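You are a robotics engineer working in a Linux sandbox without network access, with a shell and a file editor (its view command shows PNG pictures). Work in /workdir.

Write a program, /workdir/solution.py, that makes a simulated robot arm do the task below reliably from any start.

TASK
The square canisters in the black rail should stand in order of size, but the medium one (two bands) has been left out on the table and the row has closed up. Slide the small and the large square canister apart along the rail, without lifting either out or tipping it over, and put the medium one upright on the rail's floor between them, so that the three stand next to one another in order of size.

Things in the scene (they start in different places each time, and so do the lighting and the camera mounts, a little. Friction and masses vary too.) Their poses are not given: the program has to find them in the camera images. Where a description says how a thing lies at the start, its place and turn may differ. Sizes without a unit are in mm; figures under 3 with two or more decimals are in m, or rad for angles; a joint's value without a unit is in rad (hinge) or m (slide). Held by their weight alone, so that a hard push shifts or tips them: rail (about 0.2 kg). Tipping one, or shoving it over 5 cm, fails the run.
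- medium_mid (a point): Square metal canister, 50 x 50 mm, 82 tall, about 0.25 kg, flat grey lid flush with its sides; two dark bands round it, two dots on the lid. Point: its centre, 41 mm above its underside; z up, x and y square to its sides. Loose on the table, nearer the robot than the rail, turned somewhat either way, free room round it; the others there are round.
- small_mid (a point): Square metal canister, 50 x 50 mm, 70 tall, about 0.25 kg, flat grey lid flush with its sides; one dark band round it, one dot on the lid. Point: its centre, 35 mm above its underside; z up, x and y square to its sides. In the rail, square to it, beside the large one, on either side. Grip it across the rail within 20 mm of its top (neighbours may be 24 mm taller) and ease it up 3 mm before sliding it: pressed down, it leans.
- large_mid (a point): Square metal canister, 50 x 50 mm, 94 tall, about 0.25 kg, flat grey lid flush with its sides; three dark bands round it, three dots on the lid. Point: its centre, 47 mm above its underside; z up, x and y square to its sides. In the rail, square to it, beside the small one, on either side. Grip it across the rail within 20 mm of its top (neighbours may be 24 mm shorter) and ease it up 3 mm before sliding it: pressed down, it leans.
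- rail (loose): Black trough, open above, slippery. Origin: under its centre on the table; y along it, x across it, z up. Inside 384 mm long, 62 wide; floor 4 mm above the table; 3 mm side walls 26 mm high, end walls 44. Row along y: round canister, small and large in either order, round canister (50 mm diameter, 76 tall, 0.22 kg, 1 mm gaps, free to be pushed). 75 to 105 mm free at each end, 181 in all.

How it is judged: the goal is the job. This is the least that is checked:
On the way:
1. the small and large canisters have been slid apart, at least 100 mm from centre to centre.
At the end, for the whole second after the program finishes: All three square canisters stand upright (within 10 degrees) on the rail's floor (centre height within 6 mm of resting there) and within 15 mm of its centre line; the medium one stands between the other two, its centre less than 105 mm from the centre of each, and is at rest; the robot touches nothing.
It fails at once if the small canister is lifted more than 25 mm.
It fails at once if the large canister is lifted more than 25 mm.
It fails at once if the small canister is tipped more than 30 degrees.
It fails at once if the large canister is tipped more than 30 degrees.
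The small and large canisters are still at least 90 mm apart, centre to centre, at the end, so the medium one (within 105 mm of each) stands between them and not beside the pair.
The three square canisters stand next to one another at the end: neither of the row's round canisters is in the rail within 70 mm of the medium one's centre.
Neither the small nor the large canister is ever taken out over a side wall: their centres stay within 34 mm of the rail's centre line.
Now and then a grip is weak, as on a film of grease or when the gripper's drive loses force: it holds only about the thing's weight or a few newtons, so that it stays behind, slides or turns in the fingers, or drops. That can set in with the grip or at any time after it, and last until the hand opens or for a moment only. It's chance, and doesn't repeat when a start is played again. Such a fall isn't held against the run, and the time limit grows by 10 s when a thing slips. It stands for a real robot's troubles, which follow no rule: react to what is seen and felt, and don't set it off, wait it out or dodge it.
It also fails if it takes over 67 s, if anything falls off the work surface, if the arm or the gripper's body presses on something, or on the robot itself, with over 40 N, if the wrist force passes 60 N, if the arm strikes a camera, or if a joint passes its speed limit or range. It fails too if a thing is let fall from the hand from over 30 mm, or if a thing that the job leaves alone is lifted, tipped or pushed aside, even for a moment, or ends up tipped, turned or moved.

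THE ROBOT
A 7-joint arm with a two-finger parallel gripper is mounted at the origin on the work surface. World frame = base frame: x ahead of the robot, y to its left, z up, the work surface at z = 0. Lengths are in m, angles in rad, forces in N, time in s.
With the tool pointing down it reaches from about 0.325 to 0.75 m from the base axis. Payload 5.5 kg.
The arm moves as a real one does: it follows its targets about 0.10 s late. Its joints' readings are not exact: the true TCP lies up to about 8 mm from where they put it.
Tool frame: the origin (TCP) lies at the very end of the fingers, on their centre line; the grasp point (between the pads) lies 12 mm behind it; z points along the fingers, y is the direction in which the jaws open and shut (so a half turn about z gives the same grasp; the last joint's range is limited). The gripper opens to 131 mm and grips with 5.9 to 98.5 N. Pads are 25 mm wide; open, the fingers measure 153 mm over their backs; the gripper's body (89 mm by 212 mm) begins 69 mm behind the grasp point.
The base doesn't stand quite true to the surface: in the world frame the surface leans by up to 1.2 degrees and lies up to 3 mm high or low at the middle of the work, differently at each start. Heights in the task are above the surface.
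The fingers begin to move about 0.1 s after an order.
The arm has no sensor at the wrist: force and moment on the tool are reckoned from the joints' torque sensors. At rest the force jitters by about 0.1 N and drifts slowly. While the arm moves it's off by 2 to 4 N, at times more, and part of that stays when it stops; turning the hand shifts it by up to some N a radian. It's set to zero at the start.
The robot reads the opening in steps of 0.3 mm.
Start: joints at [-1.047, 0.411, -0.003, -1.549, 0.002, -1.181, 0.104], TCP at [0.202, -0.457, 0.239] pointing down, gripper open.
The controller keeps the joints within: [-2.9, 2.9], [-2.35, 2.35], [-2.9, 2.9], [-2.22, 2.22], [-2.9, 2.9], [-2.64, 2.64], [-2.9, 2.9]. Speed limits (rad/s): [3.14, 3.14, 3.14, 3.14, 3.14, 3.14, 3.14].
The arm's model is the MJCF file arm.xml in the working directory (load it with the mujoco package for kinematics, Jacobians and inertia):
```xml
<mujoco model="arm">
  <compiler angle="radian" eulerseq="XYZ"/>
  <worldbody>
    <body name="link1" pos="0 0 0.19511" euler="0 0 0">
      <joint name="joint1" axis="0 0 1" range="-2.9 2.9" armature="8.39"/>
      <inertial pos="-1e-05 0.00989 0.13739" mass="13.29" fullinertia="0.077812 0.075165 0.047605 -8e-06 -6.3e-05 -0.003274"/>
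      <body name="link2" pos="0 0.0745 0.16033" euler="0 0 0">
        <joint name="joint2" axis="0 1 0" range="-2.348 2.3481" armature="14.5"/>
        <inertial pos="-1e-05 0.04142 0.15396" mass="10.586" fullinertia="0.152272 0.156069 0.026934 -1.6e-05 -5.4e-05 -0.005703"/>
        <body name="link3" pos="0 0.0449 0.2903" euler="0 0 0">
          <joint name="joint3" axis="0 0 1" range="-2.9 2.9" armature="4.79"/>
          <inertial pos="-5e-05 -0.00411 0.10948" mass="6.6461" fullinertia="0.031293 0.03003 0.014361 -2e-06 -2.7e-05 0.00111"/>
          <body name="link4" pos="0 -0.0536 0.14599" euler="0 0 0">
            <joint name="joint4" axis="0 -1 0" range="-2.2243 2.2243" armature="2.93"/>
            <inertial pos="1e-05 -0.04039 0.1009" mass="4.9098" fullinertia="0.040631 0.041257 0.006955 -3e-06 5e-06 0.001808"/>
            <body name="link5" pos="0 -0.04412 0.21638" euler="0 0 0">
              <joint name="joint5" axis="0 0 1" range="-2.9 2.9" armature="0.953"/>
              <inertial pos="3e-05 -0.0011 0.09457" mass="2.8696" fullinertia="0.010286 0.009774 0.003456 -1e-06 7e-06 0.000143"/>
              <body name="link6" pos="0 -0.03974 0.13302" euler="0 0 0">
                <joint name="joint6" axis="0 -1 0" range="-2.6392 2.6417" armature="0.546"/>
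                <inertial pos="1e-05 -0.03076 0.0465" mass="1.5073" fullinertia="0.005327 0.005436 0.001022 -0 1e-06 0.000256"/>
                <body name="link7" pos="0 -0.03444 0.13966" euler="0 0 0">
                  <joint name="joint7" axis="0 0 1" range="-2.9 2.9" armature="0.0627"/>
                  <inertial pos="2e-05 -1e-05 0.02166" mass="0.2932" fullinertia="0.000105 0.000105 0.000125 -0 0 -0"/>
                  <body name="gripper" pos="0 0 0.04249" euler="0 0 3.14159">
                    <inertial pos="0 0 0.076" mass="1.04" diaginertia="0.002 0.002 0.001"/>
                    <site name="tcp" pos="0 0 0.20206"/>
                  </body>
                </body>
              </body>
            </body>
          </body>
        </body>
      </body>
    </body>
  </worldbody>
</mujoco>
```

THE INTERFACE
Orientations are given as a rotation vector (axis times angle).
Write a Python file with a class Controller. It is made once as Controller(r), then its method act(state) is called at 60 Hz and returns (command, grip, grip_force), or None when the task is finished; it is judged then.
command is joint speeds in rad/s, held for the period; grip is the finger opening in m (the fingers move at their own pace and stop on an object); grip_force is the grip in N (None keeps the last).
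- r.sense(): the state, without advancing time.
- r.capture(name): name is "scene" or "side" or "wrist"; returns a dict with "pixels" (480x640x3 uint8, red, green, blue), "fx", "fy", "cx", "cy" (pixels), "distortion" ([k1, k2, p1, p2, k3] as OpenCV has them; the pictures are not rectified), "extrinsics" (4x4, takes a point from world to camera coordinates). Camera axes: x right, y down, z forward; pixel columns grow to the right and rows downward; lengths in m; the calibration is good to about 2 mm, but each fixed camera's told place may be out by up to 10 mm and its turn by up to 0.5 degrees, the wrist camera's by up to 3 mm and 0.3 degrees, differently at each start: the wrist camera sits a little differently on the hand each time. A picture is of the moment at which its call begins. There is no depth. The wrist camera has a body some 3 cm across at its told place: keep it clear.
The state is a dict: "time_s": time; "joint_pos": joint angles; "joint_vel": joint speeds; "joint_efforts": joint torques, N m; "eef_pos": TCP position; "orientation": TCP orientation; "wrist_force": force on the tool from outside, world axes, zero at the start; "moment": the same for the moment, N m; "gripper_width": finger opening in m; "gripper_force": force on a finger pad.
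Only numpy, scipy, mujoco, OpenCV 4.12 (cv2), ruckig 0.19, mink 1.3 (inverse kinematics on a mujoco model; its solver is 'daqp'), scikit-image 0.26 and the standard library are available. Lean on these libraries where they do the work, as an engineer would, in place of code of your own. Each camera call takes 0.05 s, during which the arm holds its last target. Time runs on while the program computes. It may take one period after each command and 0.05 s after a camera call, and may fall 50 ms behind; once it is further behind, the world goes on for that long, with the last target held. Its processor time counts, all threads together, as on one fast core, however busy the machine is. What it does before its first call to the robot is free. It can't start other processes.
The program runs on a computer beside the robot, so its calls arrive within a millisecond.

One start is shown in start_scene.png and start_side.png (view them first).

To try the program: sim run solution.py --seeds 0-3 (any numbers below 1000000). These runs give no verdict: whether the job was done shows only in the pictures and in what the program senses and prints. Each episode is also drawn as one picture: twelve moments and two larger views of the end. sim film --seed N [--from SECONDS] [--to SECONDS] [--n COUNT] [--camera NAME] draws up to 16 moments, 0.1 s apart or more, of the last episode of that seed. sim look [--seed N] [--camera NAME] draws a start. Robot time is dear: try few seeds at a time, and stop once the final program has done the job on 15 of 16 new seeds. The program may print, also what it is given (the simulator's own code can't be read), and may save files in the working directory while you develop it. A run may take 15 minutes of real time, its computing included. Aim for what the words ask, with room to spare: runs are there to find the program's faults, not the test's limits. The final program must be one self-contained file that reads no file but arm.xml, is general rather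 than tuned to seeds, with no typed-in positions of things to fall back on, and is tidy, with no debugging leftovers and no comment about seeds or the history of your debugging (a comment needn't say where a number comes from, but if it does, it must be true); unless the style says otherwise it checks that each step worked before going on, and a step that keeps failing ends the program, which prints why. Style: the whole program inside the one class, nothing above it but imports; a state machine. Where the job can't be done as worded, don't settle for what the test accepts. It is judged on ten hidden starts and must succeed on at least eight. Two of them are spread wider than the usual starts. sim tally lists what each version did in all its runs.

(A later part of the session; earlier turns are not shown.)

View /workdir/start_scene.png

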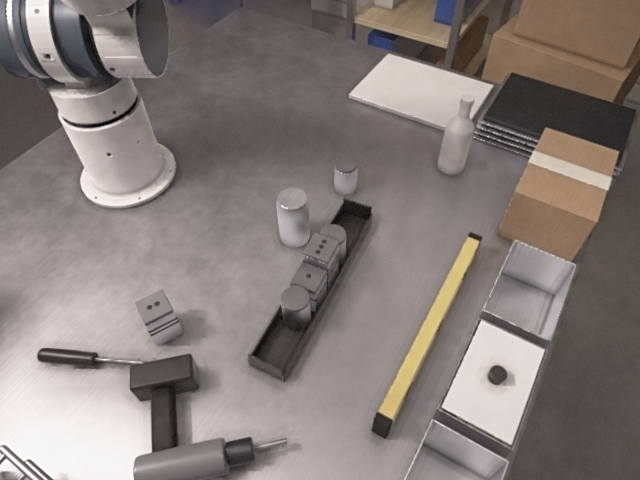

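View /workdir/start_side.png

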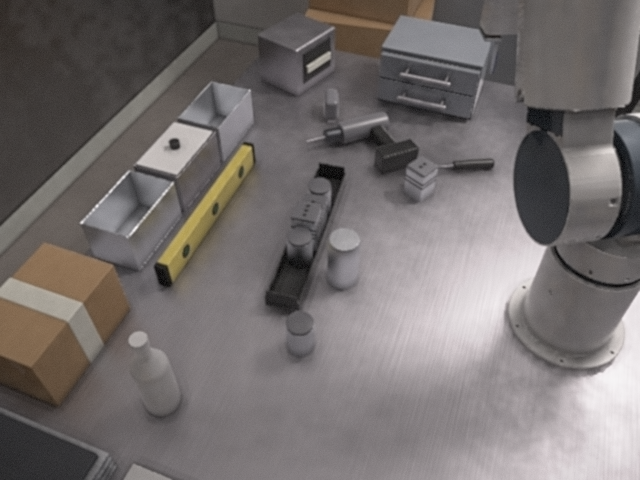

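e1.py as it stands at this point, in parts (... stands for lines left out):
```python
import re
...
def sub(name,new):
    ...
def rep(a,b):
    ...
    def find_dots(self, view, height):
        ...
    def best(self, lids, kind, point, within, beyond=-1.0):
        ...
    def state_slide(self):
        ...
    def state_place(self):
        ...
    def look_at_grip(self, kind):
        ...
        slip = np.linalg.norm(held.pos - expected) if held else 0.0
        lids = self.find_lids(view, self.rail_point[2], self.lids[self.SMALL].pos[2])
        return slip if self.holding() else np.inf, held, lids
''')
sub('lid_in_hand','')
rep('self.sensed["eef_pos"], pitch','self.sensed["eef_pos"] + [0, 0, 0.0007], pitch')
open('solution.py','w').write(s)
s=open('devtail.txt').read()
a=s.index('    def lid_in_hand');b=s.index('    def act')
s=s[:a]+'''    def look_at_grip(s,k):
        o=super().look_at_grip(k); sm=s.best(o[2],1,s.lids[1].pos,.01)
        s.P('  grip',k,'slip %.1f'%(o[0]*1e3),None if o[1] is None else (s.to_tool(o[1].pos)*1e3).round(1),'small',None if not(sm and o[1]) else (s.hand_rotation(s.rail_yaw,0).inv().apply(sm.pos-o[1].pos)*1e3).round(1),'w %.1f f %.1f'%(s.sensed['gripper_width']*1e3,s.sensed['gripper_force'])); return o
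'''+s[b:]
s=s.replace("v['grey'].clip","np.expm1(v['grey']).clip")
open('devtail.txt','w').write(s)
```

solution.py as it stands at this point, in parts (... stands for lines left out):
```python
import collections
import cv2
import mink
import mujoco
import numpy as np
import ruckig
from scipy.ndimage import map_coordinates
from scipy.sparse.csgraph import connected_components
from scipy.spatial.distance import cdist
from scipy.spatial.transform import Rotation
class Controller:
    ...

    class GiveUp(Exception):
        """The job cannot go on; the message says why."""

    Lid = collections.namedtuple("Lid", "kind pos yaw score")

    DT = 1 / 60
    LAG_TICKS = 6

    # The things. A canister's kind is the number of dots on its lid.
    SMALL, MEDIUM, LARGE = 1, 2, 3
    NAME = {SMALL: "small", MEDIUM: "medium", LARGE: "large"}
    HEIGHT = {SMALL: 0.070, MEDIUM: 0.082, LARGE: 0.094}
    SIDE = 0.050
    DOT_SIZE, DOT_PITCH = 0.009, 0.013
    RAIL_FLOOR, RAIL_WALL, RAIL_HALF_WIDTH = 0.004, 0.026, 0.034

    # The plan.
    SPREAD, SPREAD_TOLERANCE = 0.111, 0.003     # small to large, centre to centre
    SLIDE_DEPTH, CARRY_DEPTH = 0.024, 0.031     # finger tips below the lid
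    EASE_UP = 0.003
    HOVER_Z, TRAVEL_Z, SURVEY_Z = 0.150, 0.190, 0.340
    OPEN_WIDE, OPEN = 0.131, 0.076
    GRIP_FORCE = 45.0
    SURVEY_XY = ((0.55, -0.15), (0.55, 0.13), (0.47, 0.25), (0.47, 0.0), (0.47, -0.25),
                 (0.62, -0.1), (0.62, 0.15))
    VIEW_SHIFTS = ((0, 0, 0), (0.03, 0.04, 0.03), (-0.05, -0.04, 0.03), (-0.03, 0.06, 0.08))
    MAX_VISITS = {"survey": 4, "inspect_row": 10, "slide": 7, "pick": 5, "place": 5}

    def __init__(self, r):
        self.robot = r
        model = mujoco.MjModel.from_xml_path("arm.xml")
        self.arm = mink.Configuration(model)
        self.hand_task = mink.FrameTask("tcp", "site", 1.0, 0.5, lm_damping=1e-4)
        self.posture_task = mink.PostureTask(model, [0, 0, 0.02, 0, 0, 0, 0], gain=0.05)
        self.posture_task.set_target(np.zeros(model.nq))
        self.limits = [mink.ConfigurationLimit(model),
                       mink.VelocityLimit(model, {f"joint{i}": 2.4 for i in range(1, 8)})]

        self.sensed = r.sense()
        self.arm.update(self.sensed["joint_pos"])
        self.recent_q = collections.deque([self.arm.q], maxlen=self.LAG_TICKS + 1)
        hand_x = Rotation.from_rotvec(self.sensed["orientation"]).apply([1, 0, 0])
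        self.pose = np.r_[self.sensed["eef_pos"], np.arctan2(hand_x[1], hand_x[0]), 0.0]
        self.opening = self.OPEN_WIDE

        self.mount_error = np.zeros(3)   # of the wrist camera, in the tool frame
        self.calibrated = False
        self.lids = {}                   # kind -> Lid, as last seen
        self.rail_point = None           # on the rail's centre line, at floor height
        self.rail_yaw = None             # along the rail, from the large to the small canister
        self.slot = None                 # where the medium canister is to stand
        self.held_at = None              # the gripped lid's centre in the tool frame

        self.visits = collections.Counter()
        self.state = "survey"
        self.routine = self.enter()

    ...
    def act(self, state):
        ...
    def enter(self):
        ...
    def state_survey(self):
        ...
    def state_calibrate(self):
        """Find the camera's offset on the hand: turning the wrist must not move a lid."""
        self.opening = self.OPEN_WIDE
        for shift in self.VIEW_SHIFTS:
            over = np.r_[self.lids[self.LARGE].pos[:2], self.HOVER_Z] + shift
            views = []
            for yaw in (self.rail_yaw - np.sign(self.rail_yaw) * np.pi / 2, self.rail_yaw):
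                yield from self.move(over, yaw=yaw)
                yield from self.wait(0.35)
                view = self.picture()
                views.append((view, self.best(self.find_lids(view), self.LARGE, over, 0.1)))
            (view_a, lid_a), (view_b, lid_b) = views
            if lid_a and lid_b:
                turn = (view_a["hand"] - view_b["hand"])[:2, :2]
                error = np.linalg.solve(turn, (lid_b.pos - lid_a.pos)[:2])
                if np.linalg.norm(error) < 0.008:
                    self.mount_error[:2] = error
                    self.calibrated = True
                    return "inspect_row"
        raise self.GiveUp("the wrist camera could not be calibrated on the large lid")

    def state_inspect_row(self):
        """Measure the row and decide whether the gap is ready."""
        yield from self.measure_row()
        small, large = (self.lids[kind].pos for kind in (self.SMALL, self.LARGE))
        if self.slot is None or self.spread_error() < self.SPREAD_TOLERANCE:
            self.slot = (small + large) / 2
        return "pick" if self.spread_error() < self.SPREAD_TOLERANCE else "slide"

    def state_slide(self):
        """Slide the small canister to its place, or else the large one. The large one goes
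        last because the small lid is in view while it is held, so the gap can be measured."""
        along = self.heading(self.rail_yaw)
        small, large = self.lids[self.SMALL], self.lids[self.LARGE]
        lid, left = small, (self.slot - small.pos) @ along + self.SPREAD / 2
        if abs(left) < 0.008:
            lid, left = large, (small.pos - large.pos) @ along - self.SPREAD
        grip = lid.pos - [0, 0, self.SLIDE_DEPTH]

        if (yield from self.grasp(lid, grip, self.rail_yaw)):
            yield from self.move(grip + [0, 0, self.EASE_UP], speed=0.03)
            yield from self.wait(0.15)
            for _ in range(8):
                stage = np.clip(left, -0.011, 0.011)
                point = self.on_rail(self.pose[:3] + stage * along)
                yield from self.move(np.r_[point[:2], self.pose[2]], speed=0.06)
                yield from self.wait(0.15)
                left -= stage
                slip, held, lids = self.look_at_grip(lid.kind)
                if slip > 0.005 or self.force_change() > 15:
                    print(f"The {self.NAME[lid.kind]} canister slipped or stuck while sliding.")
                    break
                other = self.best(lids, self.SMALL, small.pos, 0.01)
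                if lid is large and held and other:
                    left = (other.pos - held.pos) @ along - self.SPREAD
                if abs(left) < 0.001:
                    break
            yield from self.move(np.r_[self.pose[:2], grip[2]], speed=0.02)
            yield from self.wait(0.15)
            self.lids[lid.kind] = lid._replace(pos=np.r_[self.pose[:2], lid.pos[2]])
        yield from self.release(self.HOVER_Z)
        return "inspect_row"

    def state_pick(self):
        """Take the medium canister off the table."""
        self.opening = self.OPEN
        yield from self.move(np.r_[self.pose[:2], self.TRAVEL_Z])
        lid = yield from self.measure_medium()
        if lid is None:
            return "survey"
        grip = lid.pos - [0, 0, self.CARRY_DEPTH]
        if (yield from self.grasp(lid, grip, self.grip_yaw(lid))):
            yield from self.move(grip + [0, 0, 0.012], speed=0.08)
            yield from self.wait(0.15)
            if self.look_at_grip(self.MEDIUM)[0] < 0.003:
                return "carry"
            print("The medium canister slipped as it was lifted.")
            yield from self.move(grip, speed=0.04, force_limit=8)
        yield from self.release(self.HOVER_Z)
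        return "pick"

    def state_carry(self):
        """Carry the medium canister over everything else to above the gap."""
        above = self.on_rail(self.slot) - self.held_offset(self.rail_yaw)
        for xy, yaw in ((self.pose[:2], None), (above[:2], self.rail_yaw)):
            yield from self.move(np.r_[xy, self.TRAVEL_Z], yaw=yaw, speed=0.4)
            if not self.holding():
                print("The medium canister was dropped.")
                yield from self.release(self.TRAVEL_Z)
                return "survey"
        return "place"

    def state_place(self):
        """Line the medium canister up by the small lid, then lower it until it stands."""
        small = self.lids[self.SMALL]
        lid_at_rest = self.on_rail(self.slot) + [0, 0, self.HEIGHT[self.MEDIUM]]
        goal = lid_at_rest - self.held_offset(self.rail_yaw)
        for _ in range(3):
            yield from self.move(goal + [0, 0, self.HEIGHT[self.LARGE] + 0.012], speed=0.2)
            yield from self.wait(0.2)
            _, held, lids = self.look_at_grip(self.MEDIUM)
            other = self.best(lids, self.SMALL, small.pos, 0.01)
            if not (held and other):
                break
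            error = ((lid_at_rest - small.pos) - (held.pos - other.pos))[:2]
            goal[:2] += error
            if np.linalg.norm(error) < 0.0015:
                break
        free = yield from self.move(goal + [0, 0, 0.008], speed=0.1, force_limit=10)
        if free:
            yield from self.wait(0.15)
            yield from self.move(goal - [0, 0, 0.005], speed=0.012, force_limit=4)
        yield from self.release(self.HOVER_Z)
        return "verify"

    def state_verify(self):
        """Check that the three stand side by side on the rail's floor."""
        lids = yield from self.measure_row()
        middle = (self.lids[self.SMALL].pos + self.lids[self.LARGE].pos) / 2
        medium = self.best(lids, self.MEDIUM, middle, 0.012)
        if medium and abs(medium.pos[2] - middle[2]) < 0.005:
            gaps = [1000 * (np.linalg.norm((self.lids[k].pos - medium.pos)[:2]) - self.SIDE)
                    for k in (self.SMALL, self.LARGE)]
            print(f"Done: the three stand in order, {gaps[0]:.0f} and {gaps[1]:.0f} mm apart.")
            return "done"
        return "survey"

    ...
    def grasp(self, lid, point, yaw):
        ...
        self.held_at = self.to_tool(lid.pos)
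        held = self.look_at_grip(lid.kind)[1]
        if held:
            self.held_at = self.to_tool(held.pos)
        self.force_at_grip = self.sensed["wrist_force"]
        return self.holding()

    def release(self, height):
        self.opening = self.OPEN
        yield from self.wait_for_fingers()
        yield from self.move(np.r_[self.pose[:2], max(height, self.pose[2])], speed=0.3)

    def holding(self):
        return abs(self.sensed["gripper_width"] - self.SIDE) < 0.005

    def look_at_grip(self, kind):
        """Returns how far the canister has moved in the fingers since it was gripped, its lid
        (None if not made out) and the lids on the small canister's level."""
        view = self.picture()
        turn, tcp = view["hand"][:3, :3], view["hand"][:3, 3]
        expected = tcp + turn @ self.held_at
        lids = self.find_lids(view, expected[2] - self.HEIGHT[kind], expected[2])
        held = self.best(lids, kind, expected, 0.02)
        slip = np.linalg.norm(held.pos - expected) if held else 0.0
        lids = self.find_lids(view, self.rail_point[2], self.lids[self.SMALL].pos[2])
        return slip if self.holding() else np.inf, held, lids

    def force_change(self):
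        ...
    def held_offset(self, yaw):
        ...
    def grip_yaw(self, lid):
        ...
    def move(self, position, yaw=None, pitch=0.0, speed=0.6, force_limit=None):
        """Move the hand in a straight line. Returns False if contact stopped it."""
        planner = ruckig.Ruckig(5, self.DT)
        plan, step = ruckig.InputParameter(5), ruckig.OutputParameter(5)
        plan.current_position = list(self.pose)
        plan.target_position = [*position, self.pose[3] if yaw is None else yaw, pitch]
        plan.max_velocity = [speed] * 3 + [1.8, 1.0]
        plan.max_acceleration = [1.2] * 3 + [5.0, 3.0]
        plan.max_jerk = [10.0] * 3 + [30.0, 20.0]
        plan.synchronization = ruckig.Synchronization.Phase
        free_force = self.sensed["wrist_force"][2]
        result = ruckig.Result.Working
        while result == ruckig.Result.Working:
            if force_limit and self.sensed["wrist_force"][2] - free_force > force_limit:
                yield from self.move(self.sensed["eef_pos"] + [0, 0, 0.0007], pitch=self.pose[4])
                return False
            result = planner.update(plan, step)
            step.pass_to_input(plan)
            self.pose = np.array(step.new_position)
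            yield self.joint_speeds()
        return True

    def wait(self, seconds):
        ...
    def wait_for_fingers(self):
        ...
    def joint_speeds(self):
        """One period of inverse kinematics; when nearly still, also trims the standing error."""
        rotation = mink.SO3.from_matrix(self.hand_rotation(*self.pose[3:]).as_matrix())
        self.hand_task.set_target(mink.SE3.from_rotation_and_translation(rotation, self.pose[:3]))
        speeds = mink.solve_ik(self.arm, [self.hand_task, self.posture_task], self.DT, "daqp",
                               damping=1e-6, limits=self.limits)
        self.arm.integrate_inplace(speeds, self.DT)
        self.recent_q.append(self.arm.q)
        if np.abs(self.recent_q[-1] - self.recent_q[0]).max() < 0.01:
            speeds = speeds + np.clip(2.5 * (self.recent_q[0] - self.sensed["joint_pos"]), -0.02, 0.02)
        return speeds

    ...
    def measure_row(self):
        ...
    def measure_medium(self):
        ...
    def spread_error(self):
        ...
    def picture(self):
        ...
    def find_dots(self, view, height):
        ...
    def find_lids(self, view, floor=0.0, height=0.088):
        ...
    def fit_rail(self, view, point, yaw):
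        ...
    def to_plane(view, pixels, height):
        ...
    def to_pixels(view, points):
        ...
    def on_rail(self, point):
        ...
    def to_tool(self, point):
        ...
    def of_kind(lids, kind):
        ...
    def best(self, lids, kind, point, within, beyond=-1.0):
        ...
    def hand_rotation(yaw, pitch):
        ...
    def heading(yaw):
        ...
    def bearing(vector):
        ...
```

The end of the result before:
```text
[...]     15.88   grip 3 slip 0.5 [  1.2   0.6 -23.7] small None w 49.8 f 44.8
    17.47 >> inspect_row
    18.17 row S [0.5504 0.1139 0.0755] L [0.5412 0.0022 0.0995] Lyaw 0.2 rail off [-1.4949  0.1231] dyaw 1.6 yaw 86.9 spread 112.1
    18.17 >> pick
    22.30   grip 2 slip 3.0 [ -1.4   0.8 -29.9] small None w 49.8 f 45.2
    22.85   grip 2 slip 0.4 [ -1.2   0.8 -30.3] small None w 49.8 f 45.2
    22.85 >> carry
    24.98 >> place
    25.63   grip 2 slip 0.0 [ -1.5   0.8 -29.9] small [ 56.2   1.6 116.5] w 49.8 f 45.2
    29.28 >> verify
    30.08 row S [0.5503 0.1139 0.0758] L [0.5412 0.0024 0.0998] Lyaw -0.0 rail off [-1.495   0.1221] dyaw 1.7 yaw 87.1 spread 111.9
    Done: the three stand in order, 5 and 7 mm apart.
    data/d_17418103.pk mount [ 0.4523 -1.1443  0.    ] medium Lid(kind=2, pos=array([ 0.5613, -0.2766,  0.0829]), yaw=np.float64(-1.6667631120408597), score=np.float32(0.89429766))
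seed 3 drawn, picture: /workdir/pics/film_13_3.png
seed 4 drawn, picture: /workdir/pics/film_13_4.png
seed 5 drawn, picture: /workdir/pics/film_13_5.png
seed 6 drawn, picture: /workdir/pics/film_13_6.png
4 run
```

```bash
cd /workdir; cat > tr.py <<'E'
import pickle,numpy as np,sys
np.set_printoptions(precision=1,suppress=True,linewidth=200)
L,P=pickle.load(open(sys.argv[1],'rb'))
for l in L[(L[:,0]>float(sys.argv[2]))&(L[:,0]<float(sys.argv[3]))][::int(sys.argv[4])]: print('%.2f'%l[0],l[1:4]*1e3,(l[6:9])*1e3,l[9:12],'%.1f %.1f'%(l[12]*1e3,l[13]))
E
python tr.py data/d_17416756.pk 14 17.2 3; echo; python tr.py data/d_17416756.pk 26 28.2 3; echo;  python tr.py data/d_17418779.pk 22.9 25 3
```

```text
14.02 [617.1 -50.7  66.4] [617.1 -51.2  66.5] [ 1.9 -5.9  0.7] 49.8 44.8
14.07 [617.1 -50.7  66.4] [617.1 -51.2  66.5] [ 1.3 -6.1  2.4] 49.8 44.8
14.17 [617.1 -50.7  66.5] [617.1 -51.2  66.5] [ 1.4 -6.   1.4] 49.8 44.8
14.22 [617.1 -50.7  67.3] [617.2 -51.2  66.5] [ 0.8 -6.1  0.8] 49.8 44.8
14.27 [617.1 -50.7  68.6] [617.3 -51.1  66.6] [ 2.1 -5.7 -2.3] 49.8 44.8
14.32 [617.1 -50.7  69.4] [616.9 -50.9  66.9] [ 1.2 -6.2 -3.6] 49.8 44.8
14.37 [617.1 -50.7  69.4] [616.8 -50.5  67.3] [ 0.6 -5.6 -3.3] 49.8 44.8
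14.42 [617.1 -50.7  69.4] [616.9 -49.9  67.5] [ 1.  -6.1 -3.1] 49.8 44.8
14.47 [617.1 -50.7  69.4] [616.8 -49.4  67.5] [ 0.7 -6.1 -3.1] 49.8 44.8
14.52 [617.1 -50.7  69.4] [616.7 -49.1  67.5] [ 0.5 -5.6 -2.9] 49.8 44.8
14.57 [617.1 -51.1  69.4] [616.6 -49.   67.5] [ 0.2 -5.3 -3.3] 49.8 44.8
14.62 [617.2 -53.1  69.4] [616.5 -49.3  67.7] [ 0.9 -4.8 -3.5] 49.8 44.8
14.67 [617.3 -56.   69.4] [616.7 -50.   68.5] [-0.4 -5.7 -3.9] 49.8 44.8
14.72 [617.4 -59.   69.4] [617.4 -50.7  69.5] [-0.2 -5.8 -2.5] 49.8 44.8
14.77 [617.4 -61.1  69.4] [618.2 -52.7  70.3] [ 0.3 -4.3 -0.2] 49.8 44.8
14.82 [617.5 -61.7  69.4] [618.4 -56.7  70.7] [ 0.7 -4.7 -1. ] 49.8 44.8
14.87 [617.5 -61.8  69.4] [618.2 -60.8  71. ] [ 1.6 -5.6 -1.3] 49.8 44.8
14.92 [617.5 -61.8  69.4] [617.8 -63.4  71.1] [ 0.8 -7.7 -2.5] 49.8 44.8
14.97 [617.5 -61.8  69.4] [617.7 -64.1  71.1] [-0.3 -6.3 -1.7] 49.8 44.8
15.07 [617.5 -61.8  69.4] [617.8 -63.6  71.1] [-0.3 -5.6 -2. ] 49.8 44.8
15.12 [617.4 -62.3  69.4] [617.8 -63.8  71.1] [-0.8 -6.1 -2.3] 49.8 44.8
15.17 [617.2 -64.2  69.4] [617.7 -64.   71.1] [-0.4 -6.  -2.6] 49.8 44.8
15.22 [616.9 -67.1  69.4] [617.7 -63.9  71.1] [-1.1 -5.1 -2.7] 49.8 44.8
15.27 [616.6 -70.   69.4] [617.7 -65.   71.1] [ 0.3 -2.3 -3.1] 49.8 44.8
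15.32 [616.3 -72.1  69.4] [617.3 -68.   71.1] [ 1.9 -4.4 -4. ] 49.8 44.8
15.37 [616.3 -72.7  69.4] [616.8 -71.9  71.1] [ 1.5 -5.7 -2.6] 49.8 44.8
15.42 [616.3 -72.7  69.4] [616.5 -74.8  71.2] [ 1.3 -6.6 -3.3] 49.8 44.8
15.47 [616.3 -72.7  69.4] [616.4 -75.9  71.1] [ 0.4 -5.9 -2.9] 49.8 44.8
15.52 [616.3 -72.7  69.4] [616.4 -75.5  71.1] [ 0.9 -6.2 -2.9] 49.8 44.8
15.62 [616.3 -72.7  69.4] [616.7 -74.6  71. ] [ 1.3 -5.2 -3.5] 49.8 44.8
15.67 [616.2 -73.2  69.4] [616.6 -74.3  70.8] [ 1.3 -6.3 -3.3] 49.8 44.8
15.72 [616.1 -74.5  69.4] [616.8 -73.7  70.8] [ 1.  -5.8 -3.5] 49.8 44.8
15.77 [616.  -75.5  69.4] [617.  -73.3  70.7] [ 1.  -5.5 -2.3] 49.8 44.8
15.82 [616.  -75.6  69.4] [616.8 -73.3  70.2] [ 1.3 -5.  -3. ] 49.8 44.8
15.87 [616.  -75.6  69.4] [616.3 -73.6  69.5] [ 0.5 -4.7 -2.4] 49.8 44.8
15.92 [616.  -75.6  69.4] [616.2 -73.7  69. ] [-0.3 -5.  -2.5] 49.8 44.8
15.97 [616.  -75.6  69.4] [616.  -73.8  68.7] [ 0.6 -5.5 -2.5] 49.8 44.8
16.07 [615.9 -75.8  69.4] [615.8 -74.6  68.4] [ 0.2 -5.8 -3. ] 49.8 44.8
16.12 [615.8 -77.   69.4] [615.8 -74.9  68.4] [ 0.4 -5.4 -2.7] 49.8 44.8
16.17 [615.6 -78.6  69.4] [615.7 -75.2  68.4] [ 1.1 -6.  -3.7] 49.8 44.8
16.22 [615.6 -79.5  69.4] [615.7 -76.3  68.4] [ 1.8 -3.7 -3.1] 49.8 44.8
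16.27 [615.5 -79.5  69.4] [615.6 -78.2  68.4] [ 1.4 -5.7 -3.6] 49.8 44.8
16.32 [615.5 -79.5  69.4] [615.4 -79.7  68.4] [ 0.9 -6.1 -2.4] 49.8 44.8
16.37 [615.5 -79.5  69.4] [615.4 -80.1  68.4] [ 1.9 -6.7 -3.6] 49.8 44.8
16.47 [615.5 -79.5  69.4] [615.5 -79.7  68.4] [ 2.9 -6.4 -2.9] 49.8 44.8
16.52 [615.6 -79.   69.4] [615.4 -79.9  68.4] [ 2.7 -7.3 -2.6] 49.8 44.8
16.57 [615.7 -77.9  69.4] [615.4 -80.1  68.4] [ 2.8 -6.7 -2.8] 49.8 44.8
16.62 [615.8 -77.2  69.4] [615.4 -79.9  68.4] [ 2.7 -5.9 -2.8] 49.8 44.8
16.67 [615.8 -77.2  69.4] [615.5 -79.7  68.4] [ 2.  -5.4 -2.6] 49.8 44.8
16.72 [615.8 -77.2  69.4] [615.5 -79.1  68.4] [ 1.7 -6.  -2.8] 49.8 44.8
16.77 [615.8 -77.2  69.4] [615.3 -78.2  68.2] [ 0.6 -8.4 -0.7] 49.8 44.8
16.87 [615.8 -77.2  69.4] [615.2 -76.9  68.1] [-0.8 -6.7 -0.7] 49.8 44.8
16.92 [615.8 -77.2  69. ] [615.3 -76.5  68.1] [ 0.8 -6.5 -1. ] 49.8 44.8
16.97 [615.8 -77.2  68. ] [615.5 -76.2  68.1] [ 0.3 -6.1 -1.7] 49.8 44.8
17.02 [615.8 -77.2  67. ] [615.9 -76.1  68. ] [ 0.3 -6.7 -1.8] 49.8 44.8
17.07 [615.8 -77.2  66.4] [616.2 -76.1  67.9] [-0.8 -6.8 -2.9] 49.8 44.8
17.12 [615.8 -77.2  66.4] [616.3 -76.   67.6] [-0.4 -6.7 -1.9] 49.8 44.8
17.17 [615.8 -77.2  66.4] [616.3 -76.1  67.6] [ 0.1 -5.8 -1.9] 49.8 44.8

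26.02 [622.8 -21.5 165.8] [626.  -22.6 181.5] [ 2.4 -6.3 -0.7] 49.8 45.0
26.07 [622.8 -21.5 159.2] [624.8 -22.9 173.1] [ 0.3 -6.5 -2.1] 49.8 45.0
26.12 [622.8 -21.5 154.8] [623.1 -22.5 164.3] [ 1.6 -6.3 -4.3] 49.8 45.0
26.17 [622.8 -21.5 153. ] [622.3 -22.2 157.3] [ 1.1 -5.4 -2.8] 49.8 45.0
26.22 [622.8 -21.5 152.6] [621.8 -22.5 152.8] [ 1.6 -4.9 -6. ] 49.8 45.0
26.27 [622.8 -21.5 152.6] [621.7 -22.5 151. ] [ 1.  -5.7 -5. ] 49.8 45.0
26.32 [622.8 -21.5 152.6] [622.5 -22.  151.3] [ 0.8 -5.9 -3. ] 49.8 45.0
26.37 [622.8 -21.5 152.6] [623.5 -21.5 151.8] [ 3.  -4.6 -1.1] 49.8 45.0
26.42 [622.8 -21.5 152.6] [623.4 -21.  151.3] [ 2.7 -5.2 -2.8] 49.8 45.0
26.52 [622.7 -21.5 152.6] [622.7 -20.7 150.9] [ 1.5 -4.7 -2.4] 49.8 45.0
26.57 [622.1 -22.2 152.6] [622.7 -20.7 150.8] [ 2.1 -5.2 -2.5] 49.8 45.0
26.62 [621.5 -22.8 152.6] [622.4 -20.7 150.4] [ 1.4 -4.8 -2.9] 49.8 45.0
26.67 [621.5 -22.9 152.6] [621.4 -20.8 150. ] [ 1.4 -5.6 -3.2] 49.8 45.0
26.72 [621.5 -22.9 152.6] [620.9 -20.8 150.5] [ 0.6 -5.4 -2.6] 49.8 45.0
26.77 [621.5 -22.9 152.6] [621.2 -20.8 151.6] [ 1.3 -4.9 -2.8] 49.8 45.0
26.82 [621.5 -22.9 152.6] [621.8 -20.8 152.5] [-0.3 -5.2 -1.2] 49.8 45.0
26.92 [621.5 -22.9 152.6] [621.9 -21.2 153.4] [ 0.7 -3.4 -2.3] 49.8 45.0
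26.97 [621.5 -23.3 152.6] [621.9 -21.9 153.6] [ 1.  -5.5 -3.1] 49.8 45.0
27.02 [621.6 -24.2 152.6] [621.7 -22.7 153.6] [ 2.  -5.3 -3.7] 49.8 45.0
27.07 [621.7 -24.5 152.6] [621.6 -23.5 153.6] [ 2.8 -6.2 -3.6] 49.8 45.0
27.12 [621.7 -24.5 152.6] [621.6 -24.8 153.6] [ 3.  -5.9 -2.7] 49.8 45.0
27.17 [621.7 -24.5 152.6] [621.5 -25.9 153.7] [ 1.7 -5.7 -3.9] 49.8 45.0
27.22 [621.7 -24.5 152.6] [621.5 -26.2 153.7] [ 1.4 -6.1 -3.5] 49.8 45.0
27.27 [621.7 -24.5 152.6] [621.5 -26.  153.6] [ 0.6 -6.  -3.3] 49.8 45.0
27.37 [621.7 -24.5 152.6] [621.5 -26.  153.6] [ 0.7 -6.  -3.1] 49.8 45.0
27.42 [621.7 -24.5 151.6] [621.5 -26.1 153.6] [ 0.3 -6.2 -3. ] 49.8 45.0
27.47 [621.7 -24.4 148.8] [621.5 -26.  153.6] [ 0.7 -6.2 -2.9] 49.8 45.0
27.52 [621.7 -24.2 144.3] [622.1 -25.9 153.6] [-0.5 -5.8 -2.2] 49.8 45.0
27.57 [621.8 -24.  139.3] [624.7 -26.1 152.6] [ 2.9 -5.7 -0.8] 49.8 45.0
27.62 [621.8 -23.9 134.3] [625.6 -26.1 148.5] [ 1.2 -7.  -1.1] 49.8 45.0
27.67 [621.8 -23.7 129.3] [624.2 -25.9 141.9] [ 0.8 -6.1 -2.8] 49.8 45.0
27.72 [621.9 -23.5 124.3] [622.6 -25.8 135. ] [ 0.8 -5.9 -4.3] 49.8 45.0
27.77 [621.9 -23.3 119.3] [622.  -25.8 128.9] [ 1.6 -6.2 -2.6] 49.8 45.0
27.82 [621.9 -23.1 114.3] [622.  -25.8 123.4] [ 0.5 -6.7 -3.2] 49.8 45.0
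27.87 [622.  -22.9 109.3] [622.1 -25.7 118.3] [ 0.1 -7.  -3.2] 49.8 45.0
27.92 [622.  -22.7 104.3] [622.2 -25.3 113.2] [ 1.5 -5.4 -3.3] 49.8 45.0
27.97 [622.  -22.5  99.3] [622.3 -24.7 108.2] [ 1.5 -5.7 -1.5] 49.8 45.0
28.02 [622.1 -22.4  94.3] [622.3 -24.1 103.2] [ 1.  -5.2 -2.4] 49.8 45.0
28.07 [622.1 -22.2  89.3] [622.3 -23.7  98.2] [ 0.4 -5.1 -2.7] 49.8 45.0
28.12 [622.1 -22.   84.3] [622.3 -23.4  93.1] [ 0.9 -6.  -3.7] 49.8 45.0
28.17 [622.2 -21.8  79.3] [622.3 -23.   88.1] [ 0.2 -5.6 -3.3] 49.8 45.0

22.92 [445.5  80.6  59.1] [446.3  79.8  60.7] [-1.4 -1.9 -3.8] 49.8 44.8
22.97 [445.5  80.6  59.1] [446.5  79.9  60.8] [-0.3 -2.2 -4.3] 49.8 44.8
23.07 [445.5  80.6  59.1] [446.5  79.8  61. ] [-0.2 -2.2 -4.9] 49.8 44.8
23.12 [445.5  80.6  59.6] [446.7  79.9  61. ] [-1.1 -2.2 -5.1] 49.8 44.8
23.17 [445.5  80.6  61.8] [446.7  79.9  61.1] [-1.3 -1.9 -5.3] 49.8 44.8
23.22 [445.5  80.6  66.7] [446.2  79.8  61.3] [ 0.4 -1.3 -5.2] 49.8 44.8
23.27 [445.5  80.6  74.6] [444.5  79.4  62.2] [-1.7 -2.  -7.5] 49.8 44.8
23.32 [445.5  80.6  85.5] [442.8  78.8  66.6] [-1.5 -3.4 -7. ] 49.8 44.8
23.37 [445.5  80.6  99.2] [442.6  78.7  74.9] [-2.7 -3.4 -7.5] 49.8 44.8
23.42 [445.5  80.6 115. ] [442.9  78.8  86.5] [-3.5 -1.6 -7.2] 49.8 37.9
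23.47 [445.5  80.6 131.5] [443.2  78.8 100.8] [-2.9 -2.1 -7.5] 49.8 26.7
23.52 [445.5  80.6 147.4] [443.7  78.9 116.9] [-3.3 -2.3 -5.4] 49.8 45.0
23.57 [445.5  80.6 161.6] [444.5  79.1 133.8] [-2.2 -2.7 -5.8] 49.8 45.0
23.62 [445.5  80.6 173. ] [445.4  79.3 150. ] [-0.7 -1.4 -3.8] 49.8 45.0
23.67 [445.5  80.6 181.4] [446.1  79.5 164.1] [-2.4 -1.5 -3.1] 49.8 45.0
23.72 [445.5  80.6 186.8] [446.5  79.6 175.3] [-1.4 -1.3 -3.1] 49.8 45.0
23.77 [445.5  80.6 189.3] [446.6  79.6 183.3] [-3.4 -2.7 -2.1] 49.8 45.0
23.82 [445.5  80.6 190. ] [446.5  79.6 188.1] [-2.6 -1.6 -3.1] 49.8 45.0
23.87 [445.6  80.6 190. ] [446.3  79.6 190.1] [-2.3 -2.5 -3. ] 49.8 45.0
23.92 [446.   80.1 190. ] [445.7  79.4 190.1] [-3.  -2.2 -4.5] 49.8 45.0
23.97 [448.2  78.1 190. ] [445.   79.2 189.9] [-3.1 -1.7 -5.5] 49.8 45.0
24.02 [453.1  73.4 190. ] [445.9  78.9 190.9] [-3.8 -0.8 -4.5] 49.8 45.0
24.07 [461.   65.9 190. ] [449.5  77.1 192.4] [-3.3 -0.2 -4.6] 49.8 45.0
24.12 [471.9  55.5 190. ] [455.8  72.3 193.3] [-4.4  1.1 -5. ] 49.8 45.0
24.17 [485.5  42.6 190. ] [464.2  64.5 193.4] [-4.7 -1.  -4.6] 49.8 45.0
24.22 [500.6  28.1 190. ] [475.5  53.7 193.5] [-4.9  0.4 -4.8] 49.8 45.0
24.27 [516.   13.4 190. ] [489.4  40.5 193.4] [-2.8 -1.4 -5.4] 49.8 45.0
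24.32 [530.5  -0.4 190. ] [504.5  25.6 193.1] [-1.4 -1.  -4.1] 49.8 45.0
24.37 [542.8 -12.1 190. ] [519.6  10.3 192.5] [-1.5 -2.6 -4.3] 49.8 45.0
24.42 [552.2 -21.  190. ] [533.4  -4.  191.7] [-1.7 -2.9 -5.5] 49.8 45.0
24.47 [558.5 -27.  190. ] [544.7 -16.1 190.8] [ 0.  -4.6 -5.5] 49.8 45.0
24.52 [561.9 -30.3 190. ] [553.1 -25.1 189.9] [-0.8 -4.5 -5.4] 49.8 45.0
24.57 [563.  -31.3 190. ] [558.6 -30.9 189.2] [-0.6 -3.4 -4.9] 49.8 45.0
24.62 [563.2 -31.4 190. ] [561.4 -33.7 189. ] [-0.7 -3.9 -5.8] 49.8 45.0
24.67 [563.2 -31.4 189.8] [562.2 -34.  189.2] [-2.2 -2.9 -5.7] 49.8 45.0
24.72 [563.2 -31.4 188.3] [562.5 -32.9 189.9] [-3.6 -1.7 -5. ] 49.8 45.0
24.77 [563.2 -31.4 184.5] [562.7 -32.9 190. ] [-2.1 -2.8 -5.3] 49.8 45.0
24.82 [563.2 -31.4 178.5] [562.8 -33.5 189.3] [-5.  -2.2 -5.5] 49.8 45.0
24.87 [563.2 -31.4 171.5] [566.2 -33.  187.4] [-0.8 -3.  -1.2] 49.8 45.0
24.92 [563.2 -31.4 164.9] [567.2 -32.2 181.5] [-1.6 -0.8 -2.5] 49.8 45.0
24.97 [563.2 -31.4 159.8] [565.4 -31.9 173.1] [-1.7 -1.7 -5. ] 49.8 45.0
```

```bash
cd /workdir; cat ed.py > e2.py; cat >> e2.py <<'E'
rep('    LAG_TICKS = 6\n','')
rep('''        self.recent_q = collections.deque([self.arm.q], maxlen=self.LAG_TICKS + 1)
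''','''        self.trim = np.zeros(model.nq)   # standing joint error still to be worked off
''')
rep('''        self.recent_q.append(self.arm.q)
        if np.abs(self.recent_q[-1] - self.recent_q[0]).max() < 0.01:
            speeds = speeds + np.clip(2.5 * (self.recent_q[0] - self.sensed["joint_pos"]), -0.02, 0.02)
        return speeds
''','''        trimming = np.clip(self.trim / self.DT, -0.05, 0.05)
        self.trim -= trimming * self.DT
        return speeds + trimming
''')
rep('"""One period of inverse kinematics; when nearly still, also trims the standing error."""','"""One period of inverse kinematics towards the commanded hand pose."""')
rep('''                    self.calibrated = True
''','''                    self.trim = self.arm.q - self.sensed["joint_pos"]
                    self.calibrated = True
''')
rep('''        plan.max_acceleration = [1.2] * 3 + [5.0, 3.0]
        plan.max_jerk = [10.0] * 3 + [30.0, 20.0]
''','''        acceleration = min(4 * speed, 1.2)
        plan.max_acceleration = [acceleration] * 3 + [5.0, 3.0]
        plan.max_jerk = [8 * acceleration] * 3 + [30.0, 20.0]
''')
rep('''                yield from self.move(self.sensed["eef_pos"] + [0, 0, 0.0007], pitch=self.pose[4])
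''','''                self.pose[2] = self.sensed["eef_pos"][2] + 0.0007
                yield from self.wait(0.2)
''')
rep('GRIP_FORCE = 45.0','GRIP_FORCE = 35.0')
rep('0.111, 0.003 ','0.111, 0.004 ')
rep('''MAX_VISITS = {"survey": 4, "inspect_row": 10, "slide": 7, "pick": 5, "place": 5}''','''MAX_VISITS = {"survey": 4, "slide": 7, "pick": 5}''')
sub('state_inspect_row','''
    def state_inspect_row(self):
        """Measure the row and decide what is left to do."""
        lids = yield from self.measure_row()
        small, large = (self.lids[kind].pos for kind in (self.SMALL, self.LARGE))
        middle = (small + large) / 2
        excess = (small - large) @ self.heading(self.rail_yaw) - self.SPREAD
        medium = self.best(lids, self.MEDIUM, middle, 0.02)
        if medium and self.stands_in_rail(medium):
            gaps = [np.linalg.norm((pos - medium.pos)[:2]) - self.SIDE for pos in (small, large)]
            if max(gaps) < self.WIDEST_GAP:
                print("Done: the three stand in order, with gaps of "
                      f"{1000 * gaps[0]:.0f} and {1000 * gaps[1]:.0f} mm.")
                return "done"
            self.slot = medium.pos
            return "slide"
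        if self.MEDIUM not in self.lids:
            return "survey"
        gap_ready = -self.SPREAD_TOLERANCE < excess < 1.5 * self.SPREAD_TOLERANCE
        if gap_ready or self.slot is None:
            self.slot = middle
        return "pick" if gap_ready else "slide"
''')
rep('    SLIDE_DEPTH,','    WIDEST_GAP = 0.014                          # that still counts as side by side\n    SLIDE_DEPTH,')
rep('if abs(left) < 0.008:','if abs(left) < 0.006:')
rep('''range(8):
                stage = np.clip(left, -0.011, 0.011)''','''range(6):
                stage = left / np.ceil(max(abs(left) / 0.017, 1))''')
rep('speed=0.06)\n                yield from self.wait(0.15)','speed=0.035)\n                yield from self.wait(0.1)')
rep('abs(left) < 0.001:','abs(left) < 0.002:')
sub('state_pick','''
    def state_pick(self):
        """Take the medium canister off the table and see that it comes along."""
        self.opening = self.OPEN
        yield from self.move(np.r_[self.pose[:2], self.TRAVEL_Z])
        lid = yield from self.measure_medium()
        if lid is None:
            return "survey"
        grip = lid.pos - [0, 0, self.CARRY_DEPTH]
        if not (yield from self.grasp(lid, grip, self.grip_yaw(lid))):
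            yield from self.release(self.HOVER_Z)
            return "pick"
        for height, speed in ((grip[2] + 0.015, 0.08), (self.TRAVEL_Z, 0.3)):
            yield from self.move(np.r_[grip[:2], height], speed=speed)
            if self.look_at_grip(self.MEDIUM)[0] > 0.004:
                print("The medium canister slipped as it was lifted.")
                return "put_back"
        return "carry"

    def state_put_back(self):
        """Stand the medium canister where it was taken from, to grip it afresh."""
        home = self.lids[self.MEDIUM]
        if self.holding() and np.linalg.norm(self.pose[:2] - home.pos[:2]) > 0.01:
            yield from self.move(np.r_[self.pose[:2], self.TRAVEL_Z], speed=0.3)
            yield from self.move(np.r_[home.pos[:2], self.TRAVEL_Z], yaw=self.grip_yaw(home), speed=0.4)
        yield from self.set_down(np.r_[self.pose[:2], home.pos[2] - self.CARRY_DEPTH], home.pos[2])
        yield from self.release(self.HOVER_Z)
        return "pick"
''')
sub('state_carry','''
    def state_carry(self):
        """Carry the medium canister over everything else to above the gap."""
        above = self.on_rail(self.slot) - self.held_offset(self.rail_yaw)
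        yield from self.move(np.r_[above[:2], self.TRAVEL_Z], yaw=self.rail_yaw, speed=0.4)
        if self.holding():
            return "place"
        print("The medium canister was dropped on the way.")
        return "survey"
''')
sub('state_place','''
    def state_place(self):
        """Line the medium canister up by the small lid, then lower it into the gap."""
        small = self.lids[self.SMALL]
        lid_at_rest = self.on_rail(self.slot) + [0, 0, self.HEIGHT[self.MEDIUM]]
        yield from self.wait(0.25)
        _, held, lids = self.look_at_grip(self.MEDIUM)
        other = self.best(lids, self.SMALL, small.pos, 0.01)
        if held:
            self.held_at = self.to_tool(held.pos)
        shift = other.pos - small.pos if other else np.zeros(3)
        goal = lid_at_rest + shift - self.held_offset(self.rail_yaw)

        yield from self.move(goal + [0, 0, self.HEIGHT[self.LARGE] + 0.012], speed=0.15)
        if not (yield from self.set_down(goal, lid_at_rest[2])) and self.holding():
            print("The medium canister did not go into the gap.")
            return "put_back"
        del self.lids[self.MEDIUM]
        yield from self.release(self.HOVER_Z)
        return "inspect_row"
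''')
sub('state_verify','')
rep('''    def release(self''','''    def set_down(self, goal, lid_height):
        """Lower the medium canister until it stands, allowing for any sag in the fingers.
        Returns whether its lid has come down to the height given."""
        for clearance, speed, limit in ((0.03, 0.08, 9), (0.006, 0.04, 7), (-0.006, 0.012, 4)):
            if not self.holding():
                return False
            target = np.r_[goal[:2], min(lid_height - self.held_height() + clearance, self.pose[2])]
            if not (yield from self.move(target, speed=speed, force_limit=limit)):
                break
        return self.sensed["eef_pos"][2] + self.held_height() < lid_height + 0.01

    def held_height(self):
        """How far the medium lid now is above the finger tips."""
        held = self.look_at_grip(self.MEDIUM)[1]
        if held:
            self.held_at = self.to_tool(held.pos)
        return -self.held_at[2]

    def release(self''')
sub('spread_error','''
    def stands_in_rail(self, lid):
        offset = lid.pos - self.on_rail(lid.pos)
        return np.linalg.norm(offset[:2]) < 0.01 and abs(offset[2] - self.HEIGHT[lid.kind]) < 0.005
''')
rep('''        held = self.best(lids, kind, expected, 0.02)
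        slip = np.linalg.norm(held.pos - expected) if held else 0.0
        lids = self.find_lids(view, self.rail_point[2], self.lids[self.SMALL].pos[2])
        return slip if self.holding() else np.inf, held, lids
''','''        held = self.best(lids, kind, expected, 0.02)
        slip = np.linalg.norm(held.pos - expected) if held else 0.0
        return slip if self.holding() else np.inf, held, view
''')
rep("and the lids on the small canister's level.","and the picture.")
rep('slip, held, lids = ','slip, held, view = ');rep('_, held, lids = ','_, held, view = ')
rep('''                other = self.best(lids, self.SMALL, small.pos, 0.01)
                if lid is large and held and other:''','''                if lid is large and held and (other := self.small_lid_in(view)):''')
rep('other = self.best(lids, self.SMALL, small.pos, 0.01)','other = self.small_lid_in(view)')
rep('''    def stands_in_rail''','''    def small_lid_in(self, view):
        known = self.lids[self.SMALL].pos
        return self.best(self.find_lids(view, self.rail_point[2], known[2]), self.SMALL, known, 0.01)

    def stands_in_rail''')
s=re.sub(r'\n{3,}    ',r'\n\n    ',s)
open('solution.py','w').write(s)
s=open('devtail.txt').read()
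a=s.index('    def look_at_grip');b=s.index('    def act')
s=s[:a]+'''    def look_at_grip(s,k):
        o=super().look_at_grip(k)
        if o[0]>.0025 or o[1] is None: s.P('  grip',k,'slip %.1f'%(o[0]*1e3),None if o[1] is None else (s.to_tool(o[1].pos)*1e3).round(1),'w %.1f f %.1f'%(s.sensed['gripper_width']*1e3,s.sensed['gripper_force']))
        return o
'''+s[b:]
s=s.replace("s.P('>>',s.state)","s.trace=getattr(s,'trace','')+' %s@%.1f'%(s.state,s.sensed['time_s'])").replace("print(name,","print(s.trace);print(name,").replace("s.lids.get(2))","'')")
s=s.replace("        o=super().act(st)\n","        if s.opening<.04 and s.holding() and 0<st['gripper_force']<.8*s.GRIP_FORCE and s.log[-9][13]>.95*s.GRIP_FORCE and s.log[-2][13]>=.8*s.GRIP_FORCE: s.P('FORCE DIP',s.state)\n        o=super().act(st)\n")
open('devtail.txt','w').write(s)
E
python e2.py; cat solution.py devtail.txt > dev.py; sim run dev.py --seeds 7-14 | grep -v drawn
```

```text
seed 7: ran (35.18 s)
  peaks (forces smoothed over 0.04 s; joint_speed as a share of its limit): {'wrist_N': 7.08, 'joint_speed': 0.57}
  printed:
    5.38 row S [0.508  0.0481 0.0779] L [0.5133 0.0979 0.1019] Lyaw -0.4 rail off [ 0.4972 -0.0533] dyaw 0.1 yaw -96.0 spread 50.1
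    13.20 row S [0.504  0.0176 0.0788] L [0.5135 0.0974 0.1028] Lyaw -1.1 rail off [ 0.4965 -0.0594] dyaw 1.6 yaw -95.2 spread 80.4
    20.30 row S [0.5038 0.0178 0.0791] L [0.5162 0.1287 0.1031] Lyaw 0.3 rail off [ 0.4969 -0.0554] dyaw 0.0 yaw -96.4 spread 111.6
    33.83 row S [0.5038 0.0179 0.0791] L [0.5162 0.1288 0.1031] Lyaw -0.6 rail off [ 0.9938 -0.1113] dyaw 0.9 yaw -95.5 spread 111.6
    Done: the three stand in order, with gaps of 7 and 5 mm.
     survey@0.0 calibrate@1.4 inspect_row@4.7 slide@5.4 inspect_row@12.2 slide@13.2 inspect_row@19.6 pick@20.3 carry@26.1 place@27.4 inspect_row@33.0
    data/d_17641145.pk mount [0.2426 0.5041 0.    ] medium 
seed 8: ran (34.33 s)
  peaks (forces smoothed over 0.04 s; joint_speed as a share of its limit): {'wrist_N': 5.68, 'joint_speed': 0.57}
  printed:
    5.28 row S [0.5851 0.034  0.072 ] L [ 0.5908 -0.0168  0.096 ] Lyaw -0.1 rail off [-0.4969 -0.056 ] dyaw -0.1 yaw 96.3 spread 51.2
    13.13 row S [0.5842 0.064  0.0715] L [ 0.5906 -0.0171  0.0955] Lyaw -0.1 rail off [-1.4954 -0.1178] dyaw 1.8 yaw 96.3 spread 81.4
    20.32 row S [0.5844 0.0641 0.0721] L [ 0.5946 -0.0457  0.0961] Lyaw -0.3 rail off [-1.9914 -0.1849] dyaw 1.1 yaw 96.5 spread 110.3
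    24.20   grip 2 slip 2.7 [ -1.4   0.3 -28.4] w 49.8 f 35.0
    32.98 row S [0.5844 0.0642 0.0718] L [ 0.5946 -0.0458  0.0958] Lyaw -0.2 rail off [-1.9915 -0.1847] dyaw 1.0 yaw 96.3 spread 110.5
    Done: the three stand in order, with gaps of 4 and 7 mm.
     survey@0.0 calibrate@1.4 inspect_row@4.5 slide@5.3 inspect_row@12.2 slide@13.1 inspect_row@19.6 pick@20.3 carry@25.7 place@26.5 inspect_row@32.2
    data/d_17643392.pk mount [1.1645 0.377  0.    ] medium 
seed 9: ran (36.58 s)
  peaks (forces smoothed over 0.04 s; joint_speed as a share of its limit): {'wrist_N': 4.06, 'joint_speed': 0.57}
  printed:
    6.70 row S [ 0.6409 -0.036   0.0707] L [ 0.6467 -0.0868  0.0947] Lyaw 0.0 rail off [-0.9936 -0.1133] dyaw -0.3 yaw 96.2 spread 51.1
    14.58 row S [ 0.6397 -0.0056  0.0705] L [ 0.6466 -0.0869  0.0945] Lyaw 0.1 rail off [-1.9929 -0.1681] dyaw 1.3 yaw 96.1 spread 81.6
    21.77 row S [ 0.6399 -0.0056  0.0701] L [ 0.6496 -0.1163  0.0941] Lyaw 0.1 rail off [-1.9925 -0.1731] dyaw 1.0 yaw 96.0 spread 111.2
    35.23 row S [ 0.6399 -0.0056  0.0707] L [ 0.6495 -0.1161  0.0947] Lyaw 0.2 rail off [-1.4943 -0.1305] dyaw 1.0 yaw 96.0 spread 110.9
    Done: the three stand in order, with gaps of 4 and 7 mm.
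     survey@0.0 calibrate@2.8 inspect_row@6.0 slide@6.7 inspect_row@13.6 slide@14.6 inspect_row@21.0 pick@21.8 carry@27.6 place@28.8 inspect_row@34.4
    data/d_17651164.pk mount [-0.0912 -1.6377  0.    ] medium 
seed 10: ran (34.48 s)
  peaks (forces smoothed over 0.04 s; joint_speed as a share of its limit): {'wrist_N': 4.99, 'joint_speed': 0.57}
  printed:
    5.27 row S [ 0.6371 -0.0953  0.0698] L [ 0.6447 -0.0451  0.0938] Lyaw -0.2 rail off [-0.9888  0.1494] dyaw 0.5 yaw -98.1 spread 50.7
    13.17 row S [ 0.6325 -0.1255  0.0709] L [ 0.6449 -0.0455  0.0949] Lyaw 0.1 rail off [-0.4941  0.0767] dyaw 0.6 yaw -98.2 spread 80.9
    20.37 row S [ 0.6323 -0.1254  0.0705] L [ 0.6499 -0.0154  0.0945] Lyaw 0.2 rail off [-0.9874  0.1581] dyaw 0.8 yaw -98.3 spread 111.4
    33.13 row S [ 0.6323 -0.1253  0.0711] L [ 0.6499 -0.0157  0.0951] Lyaw 0.3 rail off [-0.9874  0.1583] dyaw 0.8 yaw -98.3 spread 111.1
    Done: the three stand in order, with gaps of 6 and 5 mm.
     survey@0.0 calibrate@1.4 inspect_row@4.5 slide@5.3 inspect_row@12.2 slide@13.2 inspect_row@19.7 pick@20.4 carry@25.8 place@26.7 inspect_row@32.3
    data/d_17644843.pk mount [1.8944 1.8069 0.    ] medium 
seed 11: ran (37.85 s)
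  peaks (forces smoothed over 0.04 s; joint_speed as a share of its limit): {'wrist_N': 15.82, 'joint_speed': 0.57}
  printed:
    7.82 row S [ 0.4717 -0.088   0.0695] L [ 0.4813 -0.0379  0.0935] Lyaw -0.0 rail off [0. 0.] dyaw -0.1 yaw -101.0 spread 51.0
    10.35 FORCE DIP slide
    15.68 row S [ 0.4663 -0.1183  0.0693] L [ 0.4815 -0.0378  0.0933] Lyaw -0.0 rail off [0. 0.] dyaw -0.2 yaw -100.9 spread 82.0
    22.80 row S [ 0.4661 -0.1183  0.0692] L [ 0.4881 -0.0105  0.0932] Lyaw 0.0 rail off [-0.9799  0.1996] dyaw 0.6 yaw -100.9 spread 110.1
    36.50 row S [ 0.4661 -0.1183  0.0687] L [ 0.4881 -0.0103  0.0927] Lyaw 0.1 rail off [-0.98    0.1991] dyaw 0.6 yaw -100.9 spread 110.3
    Done: the three stand in order, with gaps of 5 and 6 mm.
     survey@0.0 calibrate@3.8 inspect_row@7.1 slide@7.8 inspect_row@14.7 slide@15.7 inspect_row@22.1 pick@22.8 carry@28.6 place@30.0 inspect_row@35.7
    data/d_17751383.pk mount [ 2.58   -2.0609  0.    ] medium 
seed 12: ran (34.07 s)
  peaks (forces smoothed over 0.04 s; joint_speed as a share of its limit): {'wrist_N': 4.67, 'joint_speed': 0.57}
  printed:
    5.37 row S [0.6392 0.0367 0.0765] L [0.6457 0.0874 0.1005] Lyaw -0.1 rail off [ 0.992  -0.1264] dyaw -0.3 yaw -97.6 spread 51.1
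    13.20 row S [0.6358 0.0067 0.0773] L [0.646  0.0871 0.1013] Lyaw -0.1 rail off [ 0.4961 -0.0626] dyaw -0.3 yaw -97.5 spread 81.0
    20.25 row S [0.6356 0.0068 0.0759] L [0.652  0.1171 0.0999] Lyaw -0.1 rail off [-0.4946  0.0734] dyaw 0.8 yaw -97.6 spread 111.5
    32.72 row S [0.6355 0.0068 0.0756] L [0.652  0.1173 0.0996] Lyaw -0.0 rail off [-0.4946  0.0736] dyaw 0.8 yaw -97.7 spread 111.7
    Done: the three stand in order, with gaps of 5 and 7 mm.
     survey@0.0 calibrate@1.4 inspect_row@4.7 slide@5.4 inspect_row@12.2 slide@13.2 inspect_row@19.6 pick@20.2 carry@25.5 place@26.3 inspect_row@31.9
    data/d_17740599.pk mount [-0.58   -0.1867  0.    ] medium 
seed 13: ran (45.92 s)
  peaks (forces smoothed over 0.04 s; joint_speed as a share of its limit): {'wrist_N': 5.22, 'joint_speed': 0.57}
  printed:
    6.62 row S [0.6763 0.0494 0.073 ] L [0.6817 0.0998 0.097 ] Lyaw -0.0 rail off [-0.9943  0.1067] dyaw 0.5 yaw -95.7 spread 50.7
    14.48 row S [0.6725 0.0195 0.073 ] L [0.6818 0.0997 0.097 ] Lyaw 0.1 rail off [-0.4967  0.0575] dyaw 0.8 yaw -95.8 spread 80.8
    18.10   grip 3 slip 0.0 None w 49.8 f 35.0
    21.65 row S [0.6723 0.0196 0.0732] L [0.6852 0.1297 0.0972] Lyaw 0.1 rail off [-0.9932  0.1165] dyaw 1.0 yaw -95.7 spread 110.8
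    26.38   grip 2 slip 3.4 [ -0.5   0.5 -27.4] w 49.8 f 35.0
    27.22   grip 2 slip 8.7 [  1.6   0.1 -22.3] w 49.8 f 35.0
    The medium canister slipped as it was lifted.
    27.22   grip 2 slip 8.7 [  2.1   0.4 -22.6] w 49.8 f 35.0
    44.57 row S [0.6723 0.0196 0.0731] L [0.6852 0.1297 0.0971] Lyaw 0.2 rail off [-0.9932  0.1163] dyaw 0.9 yaw -95.8 spread 110.8
    Done: the three stand in order, with gaps of 5 and 6 mm.
     survey@0.0 calibrate@2.8 inspect_row@5.9 slide@6.6 inspect_row@13.5 slide@14.5 inspect_row@20.9 pick@21.6 put_back@27.2 pick@32.0 carry@37.0 place@38.1 inspect_row@43.8
    data/d_17790640.pk mount [-0.1591 -1.9795  0.    ] medium 
seed 14: ran (34.62 s)
  peaks (forces smoothed over 0.04 s; joint_speed as a share of its limit): {'wrist_N': 5.11, 'joint_speed': 0.57}
  printed:
    5.28 row S [ 0.6469 -0.1087  0.0748] L [ 0.6396 -0.0581  0.0988] Lyaw -0.2 rail off [0.4948 0.0717] dyaw -0.1 yaw -81.9 spread 51.1
    13.07 row S [ 0.651  -0.139   0.0745] L [ 0.6398 -0.0579  0.0985] Lyaw 0.2 rail off [0.9906 0.1366] dyaw 0.0 yaw -82.1 spread 81.8
    20.20 row S [ 0.6507 -0.1391  0.0737] L [ 0.6383 -0.0289  0.0977] Lyaw -0.2 rail off [-0.4969 -0.0559] dyaw 1.5 yaw -82.1 spread 110.9
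    33.27 row S [ 0.6507 -0.139   0.0736] L [ 0.6383 -0.0289  0.0976] Lyaw -0.3 rail off [-0.4969 -0.0559] dyaw 1.6 yaw -82.0 spread 110.8
    Done: the three stand in order, with gaps of 5 and 6 mm.
     survey@0.0 calibrate@1.4 inspect_row@4.5 slide@5.3 inspect_row@12.1 slide@13.1 inspect_row@19.5 pick@20.2 carry@25.9 place@26.9 inspect_row@32.5
    data/d_17747500.pk mount [ 1.2407 -1.2629  0.    ] medium 
8 run
```

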